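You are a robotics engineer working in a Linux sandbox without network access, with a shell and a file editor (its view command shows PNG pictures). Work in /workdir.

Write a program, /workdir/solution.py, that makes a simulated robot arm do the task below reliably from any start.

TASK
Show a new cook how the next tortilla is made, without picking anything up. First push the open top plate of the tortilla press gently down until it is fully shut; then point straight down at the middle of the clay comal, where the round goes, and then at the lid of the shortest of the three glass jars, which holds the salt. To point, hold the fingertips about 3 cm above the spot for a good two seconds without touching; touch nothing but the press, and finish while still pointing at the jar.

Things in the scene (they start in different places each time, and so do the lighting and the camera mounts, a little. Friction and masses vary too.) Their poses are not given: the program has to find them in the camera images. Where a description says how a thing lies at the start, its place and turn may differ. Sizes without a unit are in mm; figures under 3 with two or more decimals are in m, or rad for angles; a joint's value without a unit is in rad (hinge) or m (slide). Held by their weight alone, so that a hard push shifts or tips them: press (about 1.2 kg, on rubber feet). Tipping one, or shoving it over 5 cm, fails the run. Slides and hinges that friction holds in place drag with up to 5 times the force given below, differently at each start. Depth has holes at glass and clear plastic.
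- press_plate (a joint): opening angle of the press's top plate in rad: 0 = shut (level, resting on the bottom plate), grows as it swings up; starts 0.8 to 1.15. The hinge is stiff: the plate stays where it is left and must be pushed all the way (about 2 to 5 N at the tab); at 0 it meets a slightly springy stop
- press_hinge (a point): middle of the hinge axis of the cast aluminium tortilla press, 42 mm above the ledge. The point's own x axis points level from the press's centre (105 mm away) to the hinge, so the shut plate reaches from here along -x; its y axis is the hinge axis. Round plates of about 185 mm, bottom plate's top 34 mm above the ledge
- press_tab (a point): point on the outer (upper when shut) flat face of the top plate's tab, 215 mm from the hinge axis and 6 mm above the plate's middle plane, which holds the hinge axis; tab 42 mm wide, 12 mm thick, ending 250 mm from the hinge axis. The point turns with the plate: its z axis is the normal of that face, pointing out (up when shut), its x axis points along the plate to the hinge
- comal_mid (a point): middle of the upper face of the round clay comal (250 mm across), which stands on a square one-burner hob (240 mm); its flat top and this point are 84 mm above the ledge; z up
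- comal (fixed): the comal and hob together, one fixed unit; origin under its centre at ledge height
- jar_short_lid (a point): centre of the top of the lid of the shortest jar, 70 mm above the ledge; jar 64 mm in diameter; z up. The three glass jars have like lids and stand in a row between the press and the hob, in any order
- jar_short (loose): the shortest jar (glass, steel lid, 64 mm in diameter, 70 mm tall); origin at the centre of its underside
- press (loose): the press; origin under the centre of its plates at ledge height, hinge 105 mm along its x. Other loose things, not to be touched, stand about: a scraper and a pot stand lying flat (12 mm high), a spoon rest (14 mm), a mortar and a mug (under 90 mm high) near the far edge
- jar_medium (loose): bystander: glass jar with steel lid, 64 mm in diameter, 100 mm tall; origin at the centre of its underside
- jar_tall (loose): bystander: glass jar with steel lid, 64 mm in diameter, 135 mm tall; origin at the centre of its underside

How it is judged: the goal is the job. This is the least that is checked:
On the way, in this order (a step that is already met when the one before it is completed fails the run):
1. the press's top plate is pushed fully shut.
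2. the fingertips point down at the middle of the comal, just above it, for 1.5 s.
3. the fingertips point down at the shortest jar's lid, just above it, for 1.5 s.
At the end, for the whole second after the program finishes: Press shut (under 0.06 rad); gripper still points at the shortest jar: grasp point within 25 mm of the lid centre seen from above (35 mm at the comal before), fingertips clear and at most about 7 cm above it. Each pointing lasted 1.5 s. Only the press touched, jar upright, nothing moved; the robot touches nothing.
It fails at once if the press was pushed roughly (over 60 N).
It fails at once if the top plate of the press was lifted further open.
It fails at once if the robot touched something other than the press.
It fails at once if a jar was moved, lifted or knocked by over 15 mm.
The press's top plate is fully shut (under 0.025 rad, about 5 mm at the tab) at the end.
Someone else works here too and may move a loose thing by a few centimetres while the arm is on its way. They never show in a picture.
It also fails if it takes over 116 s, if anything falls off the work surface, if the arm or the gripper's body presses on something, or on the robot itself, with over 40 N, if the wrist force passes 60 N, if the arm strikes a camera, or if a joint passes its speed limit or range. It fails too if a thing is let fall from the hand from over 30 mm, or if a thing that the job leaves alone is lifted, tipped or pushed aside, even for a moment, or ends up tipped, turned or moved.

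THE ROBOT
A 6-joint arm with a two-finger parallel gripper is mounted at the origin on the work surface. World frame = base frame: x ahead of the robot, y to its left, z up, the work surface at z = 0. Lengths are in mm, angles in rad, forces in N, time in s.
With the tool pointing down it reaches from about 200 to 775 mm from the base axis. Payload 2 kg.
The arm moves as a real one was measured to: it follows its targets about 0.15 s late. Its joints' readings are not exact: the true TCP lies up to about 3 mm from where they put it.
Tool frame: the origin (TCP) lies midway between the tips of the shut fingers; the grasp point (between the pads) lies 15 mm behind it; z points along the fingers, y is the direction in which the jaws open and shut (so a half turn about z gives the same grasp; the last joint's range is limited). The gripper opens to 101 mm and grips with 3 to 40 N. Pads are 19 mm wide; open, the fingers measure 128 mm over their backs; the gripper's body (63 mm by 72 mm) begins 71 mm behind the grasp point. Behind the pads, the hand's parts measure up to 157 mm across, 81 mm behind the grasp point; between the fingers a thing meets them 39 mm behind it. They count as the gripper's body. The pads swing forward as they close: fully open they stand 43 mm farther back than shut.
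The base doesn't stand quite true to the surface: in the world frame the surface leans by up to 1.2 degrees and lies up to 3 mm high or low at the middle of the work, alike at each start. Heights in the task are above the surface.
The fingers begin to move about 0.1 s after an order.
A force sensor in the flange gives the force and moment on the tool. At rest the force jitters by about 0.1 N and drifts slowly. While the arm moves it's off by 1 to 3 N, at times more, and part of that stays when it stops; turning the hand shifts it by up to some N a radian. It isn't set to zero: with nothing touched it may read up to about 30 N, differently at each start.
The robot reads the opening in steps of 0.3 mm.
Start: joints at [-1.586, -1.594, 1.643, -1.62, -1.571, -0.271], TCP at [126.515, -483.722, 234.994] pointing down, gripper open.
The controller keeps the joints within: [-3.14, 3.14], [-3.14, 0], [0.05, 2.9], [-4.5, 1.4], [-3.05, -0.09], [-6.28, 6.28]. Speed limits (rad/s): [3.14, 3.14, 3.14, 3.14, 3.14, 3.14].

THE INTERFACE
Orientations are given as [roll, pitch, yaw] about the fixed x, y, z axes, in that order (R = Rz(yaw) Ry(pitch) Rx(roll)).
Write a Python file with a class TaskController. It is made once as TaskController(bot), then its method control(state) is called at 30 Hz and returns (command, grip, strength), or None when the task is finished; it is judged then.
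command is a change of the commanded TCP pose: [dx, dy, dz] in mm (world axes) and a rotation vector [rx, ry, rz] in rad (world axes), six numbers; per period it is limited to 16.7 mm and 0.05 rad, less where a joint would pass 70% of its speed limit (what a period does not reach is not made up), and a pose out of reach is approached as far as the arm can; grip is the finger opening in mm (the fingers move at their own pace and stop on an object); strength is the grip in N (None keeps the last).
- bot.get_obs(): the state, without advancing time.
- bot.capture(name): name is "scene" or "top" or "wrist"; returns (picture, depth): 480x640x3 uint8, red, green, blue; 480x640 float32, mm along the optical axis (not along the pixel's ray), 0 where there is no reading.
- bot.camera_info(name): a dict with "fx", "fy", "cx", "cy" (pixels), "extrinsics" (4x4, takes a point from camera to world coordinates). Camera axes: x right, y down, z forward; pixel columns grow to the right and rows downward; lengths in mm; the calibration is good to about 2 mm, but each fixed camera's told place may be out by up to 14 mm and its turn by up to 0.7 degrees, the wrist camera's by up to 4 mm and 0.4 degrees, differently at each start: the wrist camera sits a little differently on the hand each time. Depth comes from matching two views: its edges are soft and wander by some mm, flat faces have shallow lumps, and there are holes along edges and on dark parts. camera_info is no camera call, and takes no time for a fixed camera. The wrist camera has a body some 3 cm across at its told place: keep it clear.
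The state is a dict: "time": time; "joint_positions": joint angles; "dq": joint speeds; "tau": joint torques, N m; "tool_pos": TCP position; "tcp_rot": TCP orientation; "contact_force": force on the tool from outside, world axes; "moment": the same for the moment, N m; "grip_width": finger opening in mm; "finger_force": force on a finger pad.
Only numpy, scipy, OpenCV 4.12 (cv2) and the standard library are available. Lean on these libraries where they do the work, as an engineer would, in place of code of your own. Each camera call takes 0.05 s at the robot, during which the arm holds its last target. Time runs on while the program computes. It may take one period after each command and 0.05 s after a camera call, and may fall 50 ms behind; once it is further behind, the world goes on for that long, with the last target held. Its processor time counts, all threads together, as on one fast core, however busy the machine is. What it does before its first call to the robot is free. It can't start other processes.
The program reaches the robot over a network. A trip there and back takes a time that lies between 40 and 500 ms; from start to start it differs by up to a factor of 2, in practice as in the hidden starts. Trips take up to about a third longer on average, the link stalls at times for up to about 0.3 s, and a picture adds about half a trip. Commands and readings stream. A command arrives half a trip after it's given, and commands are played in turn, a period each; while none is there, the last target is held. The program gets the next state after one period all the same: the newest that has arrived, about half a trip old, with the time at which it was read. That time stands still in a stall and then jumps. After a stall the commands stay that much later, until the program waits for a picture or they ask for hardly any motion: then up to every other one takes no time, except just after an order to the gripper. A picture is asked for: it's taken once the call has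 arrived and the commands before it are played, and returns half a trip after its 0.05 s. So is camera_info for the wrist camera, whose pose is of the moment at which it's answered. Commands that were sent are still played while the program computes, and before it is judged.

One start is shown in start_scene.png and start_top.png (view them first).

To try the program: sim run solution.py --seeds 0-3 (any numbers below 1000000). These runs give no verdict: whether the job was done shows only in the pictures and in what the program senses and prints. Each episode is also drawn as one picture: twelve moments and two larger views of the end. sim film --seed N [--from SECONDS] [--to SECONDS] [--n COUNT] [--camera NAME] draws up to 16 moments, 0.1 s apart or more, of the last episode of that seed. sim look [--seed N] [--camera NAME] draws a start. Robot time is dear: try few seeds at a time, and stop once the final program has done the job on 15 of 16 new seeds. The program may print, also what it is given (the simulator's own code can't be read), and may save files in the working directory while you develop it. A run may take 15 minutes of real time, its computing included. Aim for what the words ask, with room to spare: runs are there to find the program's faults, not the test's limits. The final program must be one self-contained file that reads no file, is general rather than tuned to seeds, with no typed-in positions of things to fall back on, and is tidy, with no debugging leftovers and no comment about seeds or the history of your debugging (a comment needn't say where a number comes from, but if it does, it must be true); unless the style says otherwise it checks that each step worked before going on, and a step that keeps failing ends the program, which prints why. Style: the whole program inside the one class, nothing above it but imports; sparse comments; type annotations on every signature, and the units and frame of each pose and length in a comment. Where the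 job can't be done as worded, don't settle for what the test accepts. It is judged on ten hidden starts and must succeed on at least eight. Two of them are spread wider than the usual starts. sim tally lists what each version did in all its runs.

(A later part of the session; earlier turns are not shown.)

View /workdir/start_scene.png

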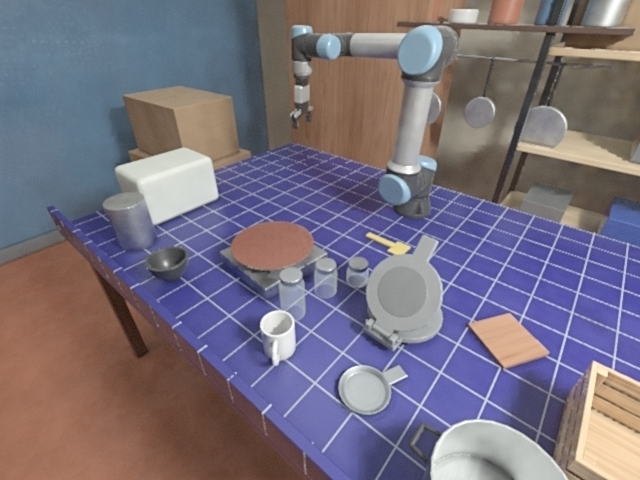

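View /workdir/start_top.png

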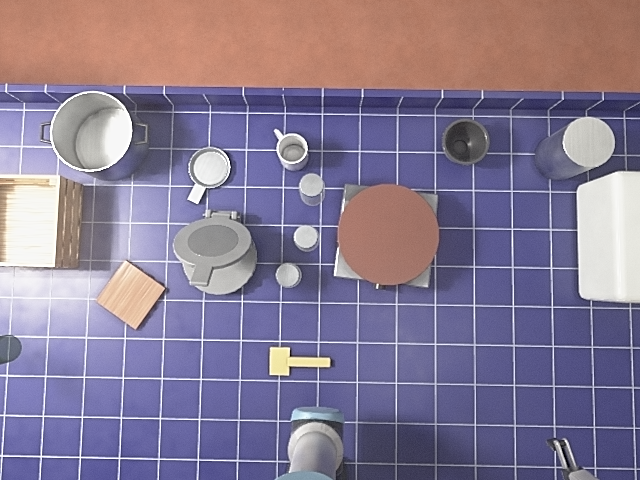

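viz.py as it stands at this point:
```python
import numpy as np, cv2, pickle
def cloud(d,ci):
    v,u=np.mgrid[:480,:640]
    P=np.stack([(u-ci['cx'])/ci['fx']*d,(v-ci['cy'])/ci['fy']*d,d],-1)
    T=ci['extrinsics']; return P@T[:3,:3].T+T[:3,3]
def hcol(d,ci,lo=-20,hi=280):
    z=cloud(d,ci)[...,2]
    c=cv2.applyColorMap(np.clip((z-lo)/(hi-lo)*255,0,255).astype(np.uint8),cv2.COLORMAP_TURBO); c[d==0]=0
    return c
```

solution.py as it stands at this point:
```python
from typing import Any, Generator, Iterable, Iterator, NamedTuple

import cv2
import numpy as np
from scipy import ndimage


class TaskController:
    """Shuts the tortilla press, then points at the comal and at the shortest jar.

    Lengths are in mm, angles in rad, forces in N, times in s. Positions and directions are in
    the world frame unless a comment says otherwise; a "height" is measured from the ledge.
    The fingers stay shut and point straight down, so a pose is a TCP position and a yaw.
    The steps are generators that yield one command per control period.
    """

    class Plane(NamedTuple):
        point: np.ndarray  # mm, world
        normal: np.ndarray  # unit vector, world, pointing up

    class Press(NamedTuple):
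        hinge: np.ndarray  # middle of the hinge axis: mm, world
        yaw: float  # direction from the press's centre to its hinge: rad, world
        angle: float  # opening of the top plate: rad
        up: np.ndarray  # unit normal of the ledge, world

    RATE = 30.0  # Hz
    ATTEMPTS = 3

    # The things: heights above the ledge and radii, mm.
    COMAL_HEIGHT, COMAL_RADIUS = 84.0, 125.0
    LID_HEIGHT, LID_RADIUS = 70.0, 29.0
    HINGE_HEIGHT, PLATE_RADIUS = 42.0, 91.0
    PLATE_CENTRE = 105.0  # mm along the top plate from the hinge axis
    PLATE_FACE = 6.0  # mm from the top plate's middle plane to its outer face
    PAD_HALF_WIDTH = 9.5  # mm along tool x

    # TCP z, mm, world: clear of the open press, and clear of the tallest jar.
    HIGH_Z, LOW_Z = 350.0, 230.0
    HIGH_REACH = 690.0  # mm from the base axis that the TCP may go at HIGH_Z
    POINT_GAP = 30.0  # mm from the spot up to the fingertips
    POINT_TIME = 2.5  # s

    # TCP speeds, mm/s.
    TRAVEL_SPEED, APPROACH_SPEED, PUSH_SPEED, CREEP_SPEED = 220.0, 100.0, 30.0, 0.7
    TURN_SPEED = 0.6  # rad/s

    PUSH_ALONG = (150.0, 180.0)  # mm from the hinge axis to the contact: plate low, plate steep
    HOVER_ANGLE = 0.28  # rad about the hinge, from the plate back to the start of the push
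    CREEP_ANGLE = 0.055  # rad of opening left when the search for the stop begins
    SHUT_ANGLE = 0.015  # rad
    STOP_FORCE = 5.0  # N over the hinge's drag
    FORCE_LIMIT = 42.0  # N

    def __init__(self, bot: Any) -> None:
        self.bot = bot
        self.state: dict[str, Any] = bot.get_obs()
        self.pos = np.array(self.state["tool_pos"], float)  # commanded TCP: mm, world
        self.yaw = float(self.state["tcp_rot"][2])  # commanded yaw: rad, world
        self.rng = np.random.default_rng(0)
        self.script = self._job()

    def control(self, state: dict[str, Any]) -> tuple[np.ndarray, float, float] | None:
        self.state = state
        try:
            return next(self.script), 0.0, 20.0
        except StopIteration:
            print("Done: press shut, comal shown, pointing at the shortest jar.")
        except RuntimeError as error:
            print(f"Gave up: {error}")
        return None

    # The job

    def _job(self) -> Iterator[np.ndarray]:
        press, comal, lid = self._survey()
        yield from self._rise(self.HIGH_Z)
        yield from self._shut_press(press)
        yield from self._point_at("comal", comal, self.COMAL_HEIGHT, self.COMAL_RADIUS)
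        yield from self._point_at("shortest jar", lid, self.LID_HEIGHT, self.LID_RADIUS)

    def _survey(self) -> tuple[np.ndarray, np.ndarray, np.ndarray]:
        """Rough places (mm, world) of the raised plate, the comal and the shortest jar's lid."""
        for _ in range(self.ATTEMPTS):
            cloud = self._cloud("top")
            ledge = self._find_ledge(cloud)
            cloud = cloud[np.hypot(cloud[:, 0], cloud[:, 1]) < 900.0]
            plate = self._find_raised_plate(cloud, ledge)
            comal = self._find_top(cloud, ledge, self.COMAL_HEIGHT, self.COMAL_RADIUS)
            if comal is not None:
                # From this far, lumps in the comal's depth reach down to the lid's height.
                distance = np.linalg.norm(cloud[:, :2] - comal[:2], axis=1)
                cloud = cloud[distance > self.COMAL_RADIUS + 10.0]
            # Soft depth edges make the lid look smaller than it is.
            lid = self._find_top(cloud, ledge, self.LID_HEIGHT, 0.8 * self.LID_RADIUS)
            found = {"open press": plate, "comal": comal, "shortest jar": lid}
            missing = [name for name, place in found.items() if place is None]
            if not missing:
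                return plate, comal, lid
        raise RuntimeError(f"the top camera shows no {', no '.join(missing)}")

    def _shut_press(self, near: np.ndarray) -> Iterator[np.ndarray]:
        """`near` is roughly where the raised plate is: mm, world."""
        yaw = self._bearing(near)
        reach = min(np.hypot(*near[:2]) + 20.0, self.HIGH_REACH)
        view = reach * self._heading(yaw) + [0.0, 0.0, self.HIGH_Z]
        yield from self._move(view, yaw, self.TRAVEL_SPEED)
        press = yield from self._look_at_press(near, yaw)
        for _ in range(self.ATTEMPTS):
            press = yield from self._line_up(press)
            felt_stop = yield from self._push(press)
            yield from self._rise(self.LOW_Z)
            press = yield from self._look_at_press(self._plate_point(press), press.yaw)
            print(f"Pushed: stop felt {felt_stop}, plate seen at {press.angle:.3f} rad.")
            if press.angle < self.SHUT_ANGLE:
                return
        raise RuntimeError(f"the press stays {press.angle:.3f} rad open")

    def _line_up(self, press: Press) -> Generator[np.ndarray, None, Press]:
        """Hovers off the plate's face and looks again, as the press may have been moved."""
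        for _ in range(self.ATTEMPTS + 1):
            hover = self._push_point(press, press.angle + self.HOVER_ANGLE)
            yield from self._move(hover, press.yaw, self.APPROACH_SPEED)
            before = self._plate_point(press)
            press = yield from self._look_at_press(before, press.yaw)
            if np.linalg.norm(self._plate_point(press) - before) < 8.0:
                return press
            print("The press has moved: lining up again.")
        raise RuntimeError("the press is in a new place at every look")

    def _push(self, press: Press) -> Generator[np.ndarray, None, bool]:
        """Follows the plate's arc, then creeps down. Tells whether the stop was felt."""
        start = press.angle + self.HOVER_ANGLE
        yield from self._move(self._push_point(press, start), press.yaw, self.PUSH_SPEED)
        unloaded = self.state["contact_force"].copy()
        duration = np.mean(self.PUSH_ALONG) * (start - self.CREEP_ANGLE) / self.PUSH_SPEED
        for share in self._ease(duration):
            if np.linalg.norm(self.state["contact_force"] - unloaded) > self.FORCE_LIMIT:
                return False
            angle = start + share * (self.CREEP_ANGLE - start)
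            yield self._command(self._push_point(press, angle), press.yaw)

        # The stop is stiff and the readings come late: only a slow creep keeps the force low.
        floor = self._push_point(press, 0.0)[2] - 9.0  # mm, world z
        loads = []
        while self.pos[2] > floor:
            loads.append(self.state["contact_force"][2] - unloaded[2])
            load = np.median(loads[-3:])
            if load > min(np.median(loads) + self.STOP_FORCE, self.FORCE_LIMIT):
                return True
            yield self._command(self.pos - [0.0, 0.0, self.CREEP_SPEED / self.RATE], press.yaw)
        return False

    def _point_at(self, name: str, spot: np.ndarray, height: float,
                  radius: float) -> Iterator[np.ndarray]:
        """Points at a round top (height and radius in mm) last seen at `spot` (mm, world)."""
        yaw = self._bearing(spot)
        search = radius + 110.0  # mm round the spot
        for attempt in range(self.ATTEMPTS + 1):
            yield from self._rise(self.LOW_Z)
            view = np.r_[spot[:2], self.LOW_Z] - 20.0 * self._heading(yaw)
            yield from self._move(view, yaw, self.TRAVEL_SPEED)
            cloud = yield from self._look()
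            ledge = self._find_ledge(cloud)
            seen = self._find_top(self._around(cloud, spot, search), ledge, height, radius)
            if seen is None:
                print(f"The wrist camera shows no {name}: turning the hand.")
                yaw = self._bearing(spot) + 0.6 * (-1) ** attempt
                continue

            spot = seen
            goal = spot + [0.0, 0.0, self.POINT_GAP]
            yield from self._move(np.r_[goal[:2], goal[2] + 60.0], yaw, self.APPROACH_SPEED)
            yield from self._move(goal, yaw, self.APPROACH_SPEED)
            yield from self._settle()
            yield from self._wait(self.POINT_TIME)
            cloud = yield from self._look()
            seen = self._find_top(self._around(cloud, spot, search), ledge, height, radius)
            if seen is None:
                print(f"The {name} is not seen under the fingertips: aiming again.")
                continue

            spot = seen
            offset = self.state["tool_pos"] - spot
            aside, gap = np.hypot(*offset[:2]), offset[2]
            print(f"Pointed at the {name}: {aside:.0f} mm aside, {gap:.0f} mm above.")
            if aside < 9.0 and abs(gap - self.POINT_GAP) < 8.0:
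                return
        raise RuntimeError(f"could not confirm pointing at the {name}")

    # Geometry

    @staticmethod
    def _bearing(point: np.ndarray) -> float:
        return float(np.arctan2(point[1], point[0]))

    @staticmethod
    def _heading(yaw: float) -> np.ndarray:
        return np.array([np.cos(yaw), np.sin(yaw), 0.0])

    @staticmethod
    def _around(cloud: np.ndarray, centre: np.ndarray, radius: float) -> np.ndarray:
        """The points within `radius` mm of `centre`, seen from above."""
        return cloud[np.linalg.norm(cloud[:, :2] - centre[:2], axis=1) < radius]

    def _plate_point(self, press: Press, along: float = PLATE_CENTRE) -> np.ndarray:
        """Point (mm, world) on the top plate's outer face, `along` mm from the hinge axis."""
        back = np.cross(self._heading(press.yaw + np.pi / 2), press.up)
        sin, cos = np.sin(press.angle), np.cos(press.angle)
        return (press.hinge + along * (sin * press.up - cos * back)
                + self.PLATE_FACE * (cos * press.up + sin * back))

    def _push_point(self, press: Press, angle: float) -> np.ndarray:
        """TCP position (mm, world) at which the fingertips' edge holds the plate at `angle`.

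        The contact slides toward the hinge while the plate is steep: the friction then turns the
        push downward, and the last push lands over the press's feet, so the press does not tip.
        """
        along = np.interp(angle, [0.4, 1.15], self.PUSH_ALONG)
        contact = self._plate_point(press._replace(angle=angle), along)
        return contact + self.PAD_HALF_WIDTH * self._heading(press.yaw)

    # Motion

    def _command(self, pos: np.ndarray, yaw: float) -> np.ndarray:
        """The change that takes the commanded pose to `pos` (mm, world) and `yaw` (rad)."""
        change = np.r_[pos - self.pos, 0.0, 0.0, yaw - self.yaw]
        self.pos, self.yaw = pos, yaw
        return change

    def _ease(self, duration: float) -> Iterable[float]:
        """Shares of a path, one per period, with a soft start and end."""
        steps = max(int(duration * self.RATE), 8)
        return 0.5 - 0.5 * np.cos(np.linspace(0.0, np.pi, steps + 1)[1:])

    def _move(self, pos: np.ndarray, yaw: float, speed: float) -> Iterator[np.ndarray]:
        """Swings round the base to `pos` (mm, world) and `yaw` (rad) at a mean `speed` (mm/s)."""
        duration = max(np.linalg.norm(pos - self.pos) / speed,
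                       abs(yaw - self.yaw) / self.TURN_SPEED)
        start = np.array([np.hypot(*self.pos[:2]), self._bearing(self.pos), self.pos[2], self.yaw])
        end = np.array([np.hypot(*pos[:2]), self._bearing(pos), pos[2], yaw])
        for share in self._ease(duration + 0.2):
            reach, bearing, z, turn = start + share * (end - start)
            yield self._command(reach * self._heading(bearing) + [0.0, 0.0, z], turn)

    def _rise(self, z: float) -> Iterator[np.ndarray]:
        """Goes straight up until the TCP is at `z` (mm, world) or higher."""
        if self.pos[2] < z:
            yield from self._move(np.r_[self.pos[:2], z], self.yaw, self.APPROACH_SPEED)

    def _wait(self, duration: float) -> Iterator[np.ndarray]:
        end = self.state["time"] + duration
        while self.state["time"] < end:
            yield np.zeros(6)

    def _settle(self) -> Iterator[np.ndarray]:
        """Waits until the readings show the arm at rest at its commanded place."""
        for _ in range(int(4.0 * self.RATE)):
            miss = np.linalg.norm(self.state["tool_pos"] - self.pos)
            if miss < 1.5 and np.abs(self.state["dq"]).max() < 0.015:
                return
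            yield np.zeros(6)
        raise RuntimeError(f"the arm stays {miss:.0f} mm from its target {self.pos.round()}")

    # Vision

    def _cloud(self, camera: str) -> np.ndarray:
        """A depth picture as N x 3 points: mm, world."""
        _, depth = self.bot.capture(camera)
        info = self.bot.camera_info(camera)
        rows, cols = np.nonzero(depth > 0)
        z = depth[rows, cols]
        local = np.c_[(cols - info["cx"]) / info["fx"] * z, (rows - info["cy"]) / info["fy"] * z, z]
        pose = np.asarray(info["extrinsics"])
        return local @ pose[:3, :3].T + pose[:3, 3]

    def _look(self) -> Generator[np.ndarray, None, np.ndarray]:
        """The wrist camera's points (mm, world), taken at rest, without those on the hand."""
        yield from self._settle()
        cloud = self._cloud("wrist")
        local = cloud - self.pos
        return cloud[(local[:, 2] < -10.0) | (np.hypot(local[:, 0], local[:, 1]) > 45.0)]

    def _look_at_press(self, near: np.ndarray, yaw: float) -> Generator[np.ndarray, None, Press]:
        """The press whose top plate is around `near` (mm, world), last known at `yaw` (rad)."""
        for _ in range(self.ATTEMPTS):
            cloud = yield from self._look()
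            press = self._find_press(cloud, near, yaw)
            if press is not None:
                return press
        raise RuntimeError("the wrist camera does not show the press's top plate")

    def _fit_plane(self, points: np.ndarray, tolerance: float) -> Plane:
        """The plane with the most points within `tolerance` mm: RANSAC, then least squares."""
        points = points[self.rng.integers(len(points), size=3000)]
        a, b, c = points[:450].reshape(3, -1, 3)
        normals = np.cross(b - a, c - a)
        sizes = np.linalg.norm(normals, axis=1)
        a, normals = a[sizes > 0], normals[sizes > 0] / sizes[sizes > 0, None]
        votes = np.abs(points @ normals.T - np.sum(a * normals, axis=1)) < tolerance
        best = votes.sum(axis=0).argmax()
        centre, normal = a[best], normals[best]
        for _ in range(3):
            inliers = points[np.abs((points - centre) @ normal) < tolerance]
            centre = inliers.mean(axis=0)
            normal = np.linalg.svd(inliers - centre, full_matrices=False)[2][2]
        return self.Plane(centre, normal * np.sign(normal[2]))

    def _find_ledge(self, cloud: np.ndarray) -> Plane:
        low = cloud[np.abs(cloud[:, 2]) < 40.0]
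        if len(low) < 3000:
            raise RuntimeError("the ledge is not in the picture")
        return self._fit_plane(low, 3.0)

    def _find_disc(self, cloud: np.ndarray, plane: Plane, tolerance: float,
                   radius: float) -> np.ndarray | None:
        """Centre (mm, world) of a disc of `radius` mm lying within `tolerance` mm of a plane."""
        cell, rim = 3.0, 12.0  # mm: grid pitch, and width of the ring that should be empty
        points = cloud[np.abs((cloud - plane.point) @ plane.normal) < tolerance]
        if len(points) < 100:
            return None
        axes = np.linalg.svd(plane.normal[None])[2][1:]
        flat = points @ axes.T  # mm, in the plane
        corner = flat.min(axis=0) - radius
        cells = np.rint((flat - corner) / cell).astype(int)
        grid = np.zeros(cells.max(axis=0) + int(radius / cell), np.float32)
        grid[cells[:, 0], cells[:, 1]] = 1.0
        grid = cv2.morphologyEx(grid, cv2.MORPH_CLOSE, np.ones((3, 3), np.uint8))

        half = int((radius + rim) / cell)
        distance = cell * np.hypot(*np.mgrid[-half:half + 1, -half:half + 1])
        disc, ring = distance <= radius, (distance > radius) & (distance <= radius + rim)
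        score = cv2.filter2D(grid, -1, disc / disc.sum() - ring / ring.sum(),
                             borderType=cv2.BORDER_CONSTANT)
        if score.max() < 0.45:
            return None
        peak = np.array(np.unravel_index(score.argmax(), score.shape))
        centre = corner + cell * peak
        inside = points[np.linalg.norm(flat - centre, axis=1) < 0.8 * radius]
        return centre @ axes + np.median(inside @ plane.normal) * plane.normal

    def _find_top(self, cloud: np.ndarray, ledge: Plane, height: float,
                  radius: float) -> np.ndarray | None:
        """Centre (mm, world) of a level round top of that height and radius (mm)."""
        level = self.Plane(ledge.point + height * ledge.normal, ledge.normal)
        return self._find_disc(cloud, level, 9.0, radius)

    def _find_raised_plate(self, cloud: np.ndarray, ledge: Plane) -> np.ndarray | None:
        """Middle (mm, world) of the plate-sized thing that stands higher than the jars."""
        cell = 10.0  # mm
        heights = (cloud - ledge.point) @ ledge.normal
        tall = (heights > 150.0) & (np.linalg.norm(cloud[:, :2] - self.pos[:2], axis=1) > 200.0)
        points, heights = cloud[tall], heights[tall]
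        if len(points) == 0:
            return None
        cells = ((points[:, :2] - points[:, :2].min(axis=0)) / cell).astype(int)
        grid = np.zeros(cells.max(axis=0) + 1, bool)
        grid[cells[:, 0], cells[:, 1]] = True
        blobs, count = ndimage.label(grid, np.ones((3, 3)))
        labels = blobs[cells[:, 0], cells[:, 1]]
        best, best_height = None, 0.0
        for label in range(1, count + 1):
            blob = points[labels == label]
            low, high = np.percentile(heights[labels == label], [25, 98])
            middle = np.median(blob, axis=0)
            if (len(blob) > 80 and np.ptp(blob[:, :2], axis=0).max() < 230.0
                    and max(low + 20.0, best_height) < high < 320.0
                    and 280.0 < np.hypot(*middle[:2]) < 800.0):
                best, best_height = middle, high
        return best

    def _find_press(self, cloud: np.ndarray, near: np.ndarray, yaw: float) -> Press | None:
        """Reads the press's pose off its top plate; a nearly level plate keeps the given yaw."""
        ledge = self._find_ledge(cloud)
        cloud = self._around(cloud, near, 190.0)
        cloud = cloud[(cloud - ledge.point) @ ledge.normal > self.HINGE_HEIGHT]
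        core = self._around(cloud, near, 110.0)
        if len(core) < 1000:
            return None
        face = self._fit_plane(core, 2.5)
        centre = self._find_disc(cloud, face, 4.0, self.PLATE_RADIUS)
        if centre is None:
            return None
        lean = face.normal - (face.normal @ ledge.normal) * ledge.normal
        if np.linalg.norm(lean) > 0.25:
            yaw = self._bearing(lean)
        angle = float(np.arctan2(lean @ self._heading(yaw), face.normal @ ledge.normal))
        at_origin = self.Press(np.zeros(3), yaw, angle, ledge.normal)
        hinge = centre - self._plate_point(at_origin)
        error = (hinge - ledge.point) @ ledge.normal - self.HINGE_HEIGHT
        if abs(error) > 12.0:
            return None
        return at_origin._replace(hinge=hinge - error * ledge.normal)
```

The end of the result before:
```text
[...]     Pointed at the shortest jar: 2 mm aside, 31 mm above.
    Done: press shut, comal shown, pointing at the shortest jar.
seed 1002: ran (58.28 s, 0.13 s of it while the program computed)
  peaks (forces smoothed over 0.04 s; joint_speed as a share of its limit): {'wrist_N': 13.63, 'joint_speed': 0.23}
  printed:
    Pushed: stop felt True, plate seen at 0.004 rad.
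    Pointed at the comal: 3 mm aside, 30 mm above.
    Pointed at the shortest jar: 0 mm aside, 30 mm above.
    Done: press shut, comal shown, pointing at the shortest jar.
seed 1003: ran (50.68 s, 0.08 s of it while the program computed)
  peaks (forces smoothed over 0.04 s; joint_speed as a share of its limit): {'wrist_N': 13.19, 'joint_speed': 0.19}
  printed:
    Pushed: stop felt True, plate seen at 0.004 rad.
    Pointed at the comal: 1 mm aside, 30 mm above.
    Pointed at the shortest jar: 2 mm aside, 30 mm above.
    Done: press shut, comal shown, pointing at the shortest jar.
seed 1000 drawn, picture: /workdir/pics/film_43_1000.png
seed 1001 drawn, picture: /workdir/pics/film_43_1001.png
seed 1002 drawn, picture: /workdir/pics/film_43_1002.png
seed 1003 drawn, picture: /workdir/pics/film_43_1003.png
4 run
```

```bash
cd /workdir; sim run solution.py --seeds 1004-1009 | grep -v drawn
```

```text
seed 1004: ran (55.83 s, 0.17 s of it while the program computed)
  peaks (forces smoothed over 0.04 s; joint_speed as a share of its limit): {'wrist_N': 15.29, 'joint_speed': 0.19}
  printed:
    Pushed: stop felt True, plate seen at 0.003 rad.
    Pointed at the comal: 9 mm aside, 29 mm above.
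    Pointed at the shortest jar: 2 mm aside, 29 mm above.
    Done: press shut, comal shown, pointing at the shortest jar.
seed 1005: ran (53.03 s, 0.07 s of it while the program computed)
  peaks (forces smoothed over 0.04 s; joint_speed as a share of its limit): {'wrist_N': 14.02, 'joint_speed': 0.2}
  printed:
    Pushed: stop felt True, plate seen at 0.002 rad.
    Pointed at the comal: 5 mm aside, 30 mm above.
    Pointed at the shortest jar: 0 mm aside, 30 mm above.
    Done: press shut, comal shown, pointing at the shortest jar.
seed 1006: ran (49.42 s, 0.07 s of it while the program computed)
  peaks (forces smoothed over 0.04 s; joint_speed as a share of its limit): {'wrist_N': 12.36, 'joint_speed': 0.23}
  printed:
    Pushed: stop felt True, plate seen at 0.003 rad.
    Pointed at the comal: 4 mm aside, 30 mm above.
    Pointed at the shortest jar: 1 mm aside, 30 mm above.
    Done: press shut, comal shown, pointing at the shortest jar.
seed 1007: ran (47.56 s, 0.07 s of it while the program computed)
  peaks (forces smoothed over 0.04 s; joint_speed as a share of its limit): {'wrist_N': 13.22, 'joint_speed': 0.23}
  printed:
    Pushed: stop felt True, plate seen at 0.002 rad.
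    Pointed at the comal: 4 mm aside, 30 mm above.
    Pointed at the shortest jar: 0 mm aside, 29 mm above.
    Done: press shut, comal shown, pointing at the shortest jar.
seed 1008: ran (55.38 s, 0.22 s of it while the program computed)
  peaks (forces smoothed over 0.04 s; joint_speed as a share of its limit): {'wrist_N': 15.54, 'joint_speed': 0.23}
  printed:
    Pushed: stop felt True, plate seen at 0.002 rad.
    Pointed at the comal: 2 mm aside, 30 mm above.
    Pointed at the shortest jar: 2 mm aside, 29 mm above.
    Done: press shut, comal shown, pointing at the shortest jar.
seed 1009: ran (52.43 s, 0.07 s of it while the program computed)
  peaks (forces smoothed over 0.04 s; joint_speed as a share of its limit): {'wrist_N': 14.15, 'joint_speed': 0.22}
  printed:
    Pushed: stop felt True, plate seen at 0.002 rad.
    Pointed at the comal: 4 mm aside, 31 mm above.
    Pointed at the shortest jar: 4 mm aside, 31 mm above.
    Done: press shut, comal shown, pointing at the shortest jar.
6 run
```

```bash
cd /workdir; cat > off4.py <<'E'
import pickle,glob,numpy as np,cv2
from scipy.optimize import least_squares
from solution import TaskController as T
from viz import cloud
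np.set_printoptions(precision=1,suppress=True)
class B:
    def __init__(s,p): s.p=p
    def get_obs(s): return s.p[4]
    def capture(s,n): return s.p[1:3]
    def camera_info(s,n): return s.p[3]
f2=cv2.filter2D; sc=[]
def ff(*a,**k):
    r=f2(*a,**k); sc.append(round(float(r.max()),2)); return r
cv2.filter2D=ff
ims=[]
for f in sorted(glob.glob('d/r_*.pkl')):
    L=pickle.load(open(f,'rb')); print(f)
    P=[p for p in L['pics'] if p[0]=='wrist']
    k0=[i for i,p in enumerate(P) if abs(p[4]['tool_pos'][2]-114)<25][0]-1
    for j,p in enumerate(P[k0:k0+4]):
        c=T(B(p)); cl=c._cloud('wrist')
        if j%2==0: led=c._find_ledge(cl)
        H,R=(84,125) if j<2 else (70,29)
        s=c._find_top(c._around(cl,c.pos,R+110),led,H,R)
        X=cloud(p[2],p[3]); h=(X-led.point)@led.normal
        if j<2 :
            rgb=p[1].astype(int); m=(rgb[...,0]-rgb[...,2]>25)&(abs(h-84)<12)&(np.linalg.norm(X[...,:2]-s[:2],axis=2)<150)
            m=cv2.morphologyEx(m.astype(np.uint8),cv2.MORPH_CLOSE,np.ones((7,7)))
            ct=max(cv2.findContours(m,0,1)[0],key=len)[:,0]; q=X[ct[:,1],ct[:,0],:2][p[2][ct[:,1],ct[:,0]]>0]
            q=q[abs(np.linalg.norm(q-s[:2],axis=1)-122)<14]
            r=least_squares(lambda v:np.linalg.norm(q-v[:2],axis=1)-v[2],[*s[:2],122],loss='cauchy').x
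            u=c._heading(c.yaw)[:2]; print('  comal',j,s,'circle',r,'radial bias %.1f'%((s[:2]-r[:2])@u),sc[-1])
        else: print('  lid',s,sc[-1])
        if len(ims)<4: ims.append(p[1][...,::-1])
cv2.imwrite('m.png',np.vstack([np.hstack(ims[:2]),np.hstack(ims[2:])]))
E
python3 off4.py
```

View /workdir/m.png

```text
d/r_428_367.pkl
  comal 0 [ 413.4 -335.1   83.2] circle [ 416.  -335.4  125.9] radial bias -2.3 0.79
  comal 1 [ 414.1 -339.6   83.5] circle [ 415.4 -334.2  127.4] radial bias 2.2 0.55
  lid [612.2 -42.7  69.3] 0.94
  lid [612.8 -43.   69.7] 0.71
d/r_445_-352.pkl
  comal 0 [373.9 345.5  87.7] circle [373.5 349.  125.7] radial bias -2.2 0.78
  comal 1 [376.4 349.4  88. ] circle [371.9 349.3 127.6] radial bias 3.3 0.54
  lid [459.1  66.5  69.8] 0.93
  lid [459.7  69.9  70.3] 0.76
d/r_507_-104.pkl
Traceback (most recent call last):
  File "/workdir/off4.py", line 27, in <module>
    rgb=p[1].astype(int); m=(rgb[...,0]-rgb[...,2]>25)&(abs(h-84)<12)&(np.linalg.norm(X[...,:2]-s[:2],axis=2)<150)
                                                                                                ~^^^^
TypeError: 'NoneType' object is not subscriptable
```

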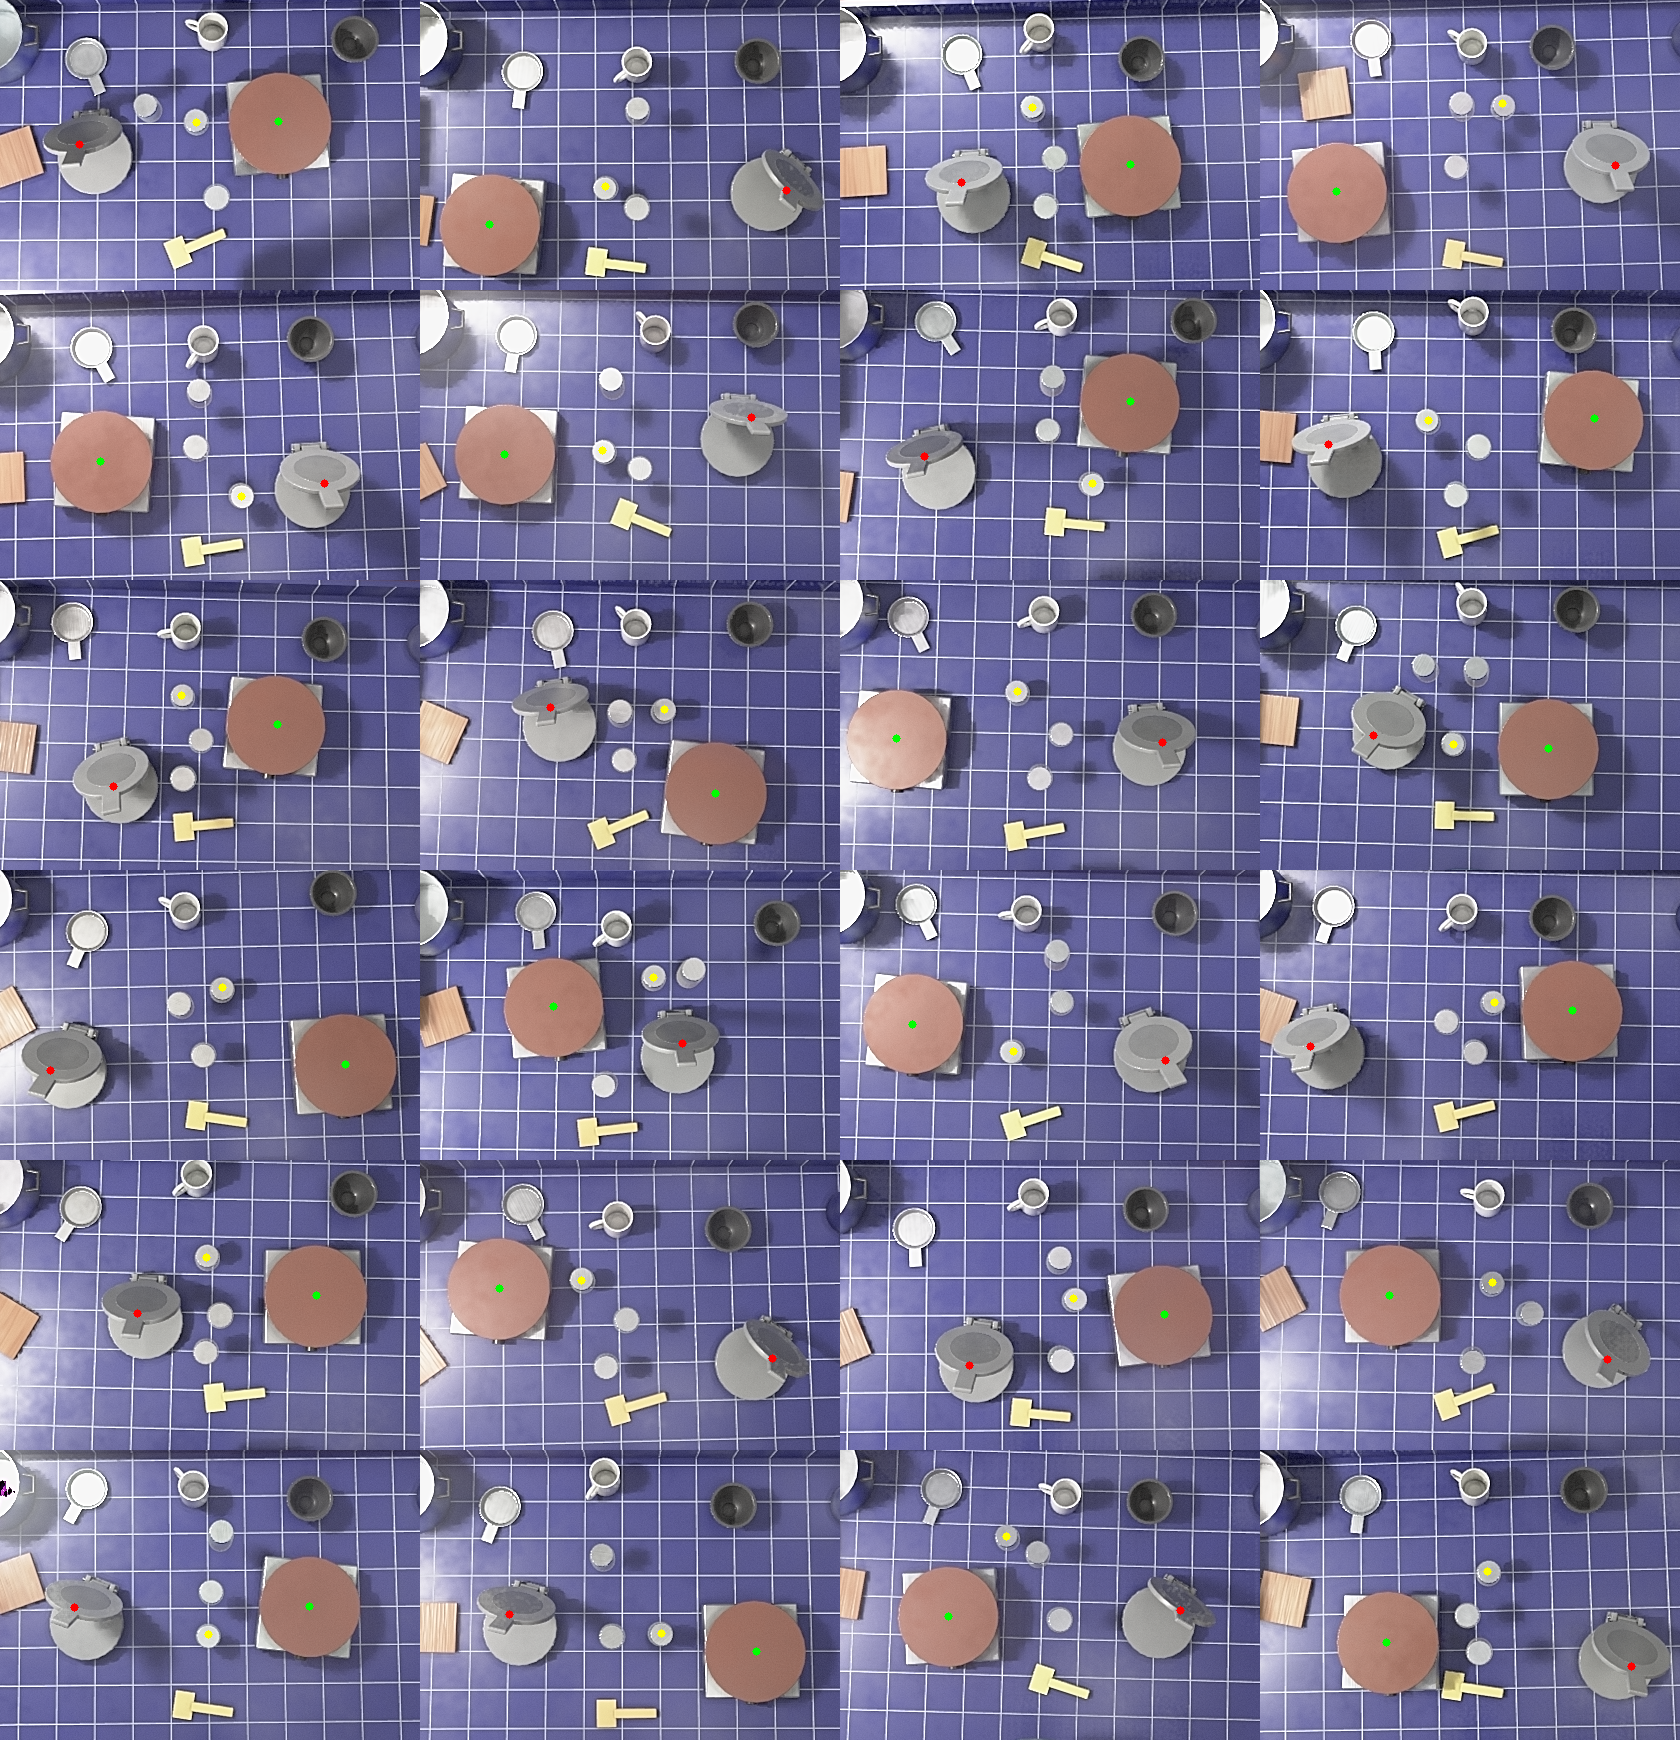

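```bash
cd /workdir; sed -i 's/k0=\[i for.*/k0=max(i for i,p in enumerate(P) if 195<p[4]["tool_pos"][2]<260 and i+1<len(P) and abs(P[i+1][4]["tool_pos"][2]-114)<25 and (P[i+1][1][60:200,200:440,0].mean()-P[i+1][1][60:200,200:440,2].mean()>25))/' off4.py
python3 - <<'E'
s=open('/workdir/off4.py').read()
s=s.replace("        else: print('  lid',s,sc[-1])","""        elif s is not None:
            a=sc[-1]; rest=c._around(cl,s,139); rest=rest[np.linalg.norm(rest[:,:2]-s[:2],axis=1)>40]; sc.append(0); c._find_top(rest,led,H,R); print('  lid',s,a,'rival',sc[-1])
        else: print('  lid none',sc[-1])""")
open('/workdir/off4.py','w').write(s)
E
python3 off4.py
```

```text
d/r_428_367.pkl
  comal 0 [ 413.4 -335.1   83.2] circle [ 416.  -335.4  125.9] radial bias -2.3 0.79
  comal 1 [ 414.1 -339.6   83.5] circle [ 415.4 -334.2  127.4] radial bias 2.2 0.55
  lid [612.2 -42.7  69.3] 0.94 rival 0
  lid [612.8 -43.   69.7] 0.71 rival 0
d/r_445_-352.pkl
  comal 0 [373.9 345.5  87.7] circle [373.5 349.  125.7] radial bias -2.2 0.78
  comal 1 [376.4 349.4  88. ] circle [371.9 349.3 127.6] radial bias 3.3 0.54
  lid [459.1  66.5  69.8] 0.93 rival 0
  lid [459.7  69.9  70.3] 0.76 rival 0
d/r_507_-104.pkl
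  comal 0 [596.3 198.4  83.7] circle [596.8 199.1 125.2] radial bias -0.7 0.81
  comal 1 [599.  198.8  83.3] circle [595.4 199.7 126.7] radial bias 3.1 0.62
  lid [681.9 -51.8  66.2] 0.96 rival 0.14
  lid none 0.31
d/r_540_313.pkl
  comal 0 [ 605.4 -323.9   81.2] circle [ 606.4 -321.2  125.8] radial bias 0.4 0.77
  comal 1 [ 607.2 -324.9   81.5] circle [ 605.5 -320.   127.6] radial bias 3.7 0.53
  lid [604.   92.3  71.5] 0.95 rival 0
  lid [606.7  90.4  71.5] 0.65 rival 0
```

```bash
cd /workdir; python3 - <<'E'
s=open('solution.py').read()
def rep(a,b):
    global s
    assert s.count(a)==1,a
    s=s.replace(a,b)
rep("score.max() < 0.45:","score.max() < 0.35:  # the hand may hide half of the disc")
rep("self.COMAL_HEIGHT, self.COMAL_RADIUS)\n        yield","self.COMAL_HEIGHT, self.COMAL_RADIUS, 15.0)\n        yield")
rep("lid, self.LID_HEIGHT, self.LID_RADIUS)","lid, self.LID_HEIGHT, self.LID_RADIUS, 9.0)")
rep('''height: float,
                  radius: float) -> Iterator[np.ndarray]:
        """Points at a round top (height and radius in mm) last seen at `spot` (mm, world)."""
''','''height: float, radius: float,
                  tolerance: float) -> Iterator[np.ndarray]:
        """Points at a round top last seen at `spot` (mm, world).

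        Its height and radius, and the tolerance to the side of its middle, are in mm.
        """
''')
rep("aside < 9.0","aside < tolerance")
open('solution.py','w').write(s)
E
awk 'length>100' solution.py; sim run solution.py --seeds 2000-2003 | grep -v drawn
```

```bash
cd /workdir; sim run solution.py --seeds 2004-2007 | grep -v drawn
```

```text
seed 2000: ran (51.38 s, 0.12 s of it while the program computed)
  peaks (forces smoothed over 0.04 s; joint_speed as a share of its limit): {'wrist_N': 13.71, 'joint_speed': 0.21}
  printed:
    Pushed: stop felt True, plate seen at 0.002 rad.
    Pointed at the comal: 4 mm aside, 30 mm above.
    Pointed at the shortest jar: 1 mm aside, 30 mm above.
    Done: press shut, comal shown, pointing at the shortest jar.
seed 2001: ran (58.43 s, 0.07 s of it while the program computed)
  peaks (forces smoothed over 0.04 s; joint_speed as a share of its limit): {'wrist_N': 14.08, 'joint_speed': 0.22}
  printed:
    Pushed: stop felt True, plate seen at 0.003 rad.
    Pointed at the comal: 2 mm aside, 30 mm above.
    Pointed at the shortest jar: 2 mm aside, 30 mm above.
    Done: press shut, comal shown, pointing at the shortest jar.
seed 2002: ran (52.63 s, 0.17 s of it while the program computed)
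  peaks (forces smoothed over 0.04 s; joint_speed as a share of its limit): {'wrist_N': 14.44, 'joint_speed': 0.24}
  printed:
    Pushed: stop felt True, plate seen at 0.002 rad.
    Pointed at the comal: 3 mm aside, 30 mm above.
    Pointed at the shortest jar: 2 mm aside, 30 mm above.
    Done: press shut, comal shown, pointing at the shortest jar.
seed 2003: ran (44.17 s, 0.07 s of it while the program computed)
  peaks (forces smoothed over 0.04 s; joint_speed as a share of its limit): {'wrist_N': 11.97, 'joint_speed': 0.22}
  printed:
    Pushed: stop felt True, plate seen at 0.004 rad.
    Pointed at the comal: 6 mm aside, 29 mm above.
    Pointed at the shortest jar: 3 mm aside, 29 mm above.
    Done: press shut, comal shown, pointing at the shortest jar.
4 run
```

```text
seed 2004: ran (49.88 s, 0.18 s of it while the program computed)
  peaks (forces smoothed over 0.04 s; joint_speed as a share of its limit): {'wrist_N': 12.61, 'joint_speed': 0.22}
  printed:
    Pushed: stop felt True, plate seen at 0.003 rad.
    Pointed at the comal: 4 mm aside, 30 mm above.
    Pointed at the shortest jar: 1 mm aside, 29 mm above.
    Done: press shut, comal shown, pointing at the shortest jar.
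seed 2005: ran (48.88 s, 0.07 s of it while the program computed)
  peaks (forces smoothed over 0.04 s; joint_speed as a share of its limit): {'wrist_N': 13.48, 'joint_speed': 0.2}
  printed:
    Pushed: stop felt True, plate seen at 0.001 rad.
    Pointed at the comal: 1 mm aside, 30 mm above.
    Pointed at the shortest jar: 3 mm aside, 30 mm above.
    Done: press shut, comal shown, pointing at the shortest jar.
seed 2006: ran (47.91 s, 0.07 s of it while the program computed)
  peaks (forces smoothed over 0.04 s; joint_speed as a share of its limit): {'wrist_N': 11.37, 'joint_speed': 0.2}
  printed:
    Pushed: stop felt True, plate seen at 0.003 rad.
    Pointed at the comal: 13 mm aside, 29 mm above.
    Pointed at the shortest jar: 3 mm aside, 29 mm above.
    Done: press shut, comal shown, pointing at the shortest jar.
seed 2007: ran (53.64 s, 0.07 s of it while the program computed)
  peaks (forces smoothed over 0.04 s; joint_speed as a share of its limit): {'wrist_N': 15.82, 'joint_speed': 0.24}
  printed:
    Pushed: stop felt True, plate seen at 0.001 rad.
    Pointed at the comal: 3 mm aside, 30 mm above.
    Pointed at the shortest jar: 1 mm aside, 30 mm above.
    Done: press shut, comal shown, pointing at the shortest jar.
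4 run
```

```bash
cd /workdir; mkdir -p d/old; mv d/r_* d/old/; cat solution.py wrap.txt > dev.py; sim run dev.py --seeds 2006 | grep -v drawn; sed -i 's/if len(ims)<4: ims.append(p\[1\]\[...,::-1\])/if j<2: v=p[1][...,::-1].copy(); w=v.copy(); w[abs(h-84)<9]=(0,255,0); w[p[2]==0]=0; ims+=[v,w]; ims=ims[:4]/' off4.py; python3 off4.py
```

View /workdir/m.png

```text
seed 2006: ran (48.03 s, 0.12 s of it while the program computed)
  peaks (forces smoothed over 0.04 s; joint_speed as a share of its limit): {'wrist_N': 11.37, 'joint_speed': 0.2}
  printed:
    survey 514_-327 [[515.0, -327.0, 191.0], [474.0, 302.0, 90.0], [614.0, 0.0, 75.0]]
    t 4.4 press ([559.9, -358.4, 33.0], -0.441, 1.102)
    t 7.2 press ([561.3, -360.7, 34.5], -0.443, 1.103)
    t 24.3 push end: cmd z - shut z 2.0 F [-2.1  0.6  8. ]
    t 26.8 press ([561.5, -358.9, 33.6], -0.443, 0.003)
    Pushed: stop felt True, plate seen at 0.003 rad.
    Pointed at the comal: 12 mm aside, 29 mm above.
    Pointed at the shortest jar: 2 mm aside, 29 mm above.
    Done: press shut, comal shown, pointing at the shortest jar.
1 run
d/r_514_-327.pkl
  comal 0 [449.9 304.4  85.5] circle [446.1 302.9 127.2] radial bias 4.0 0.68
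  comal 1 [455.1 293.   86.4] circle [446.2 302.2 127.8] radial bias 2.5 0.48
  lid [595.4   6.5  66.5] 0.93 rival 0
  lid [594.3   4.5  67.8] 0.68 rival 0
```

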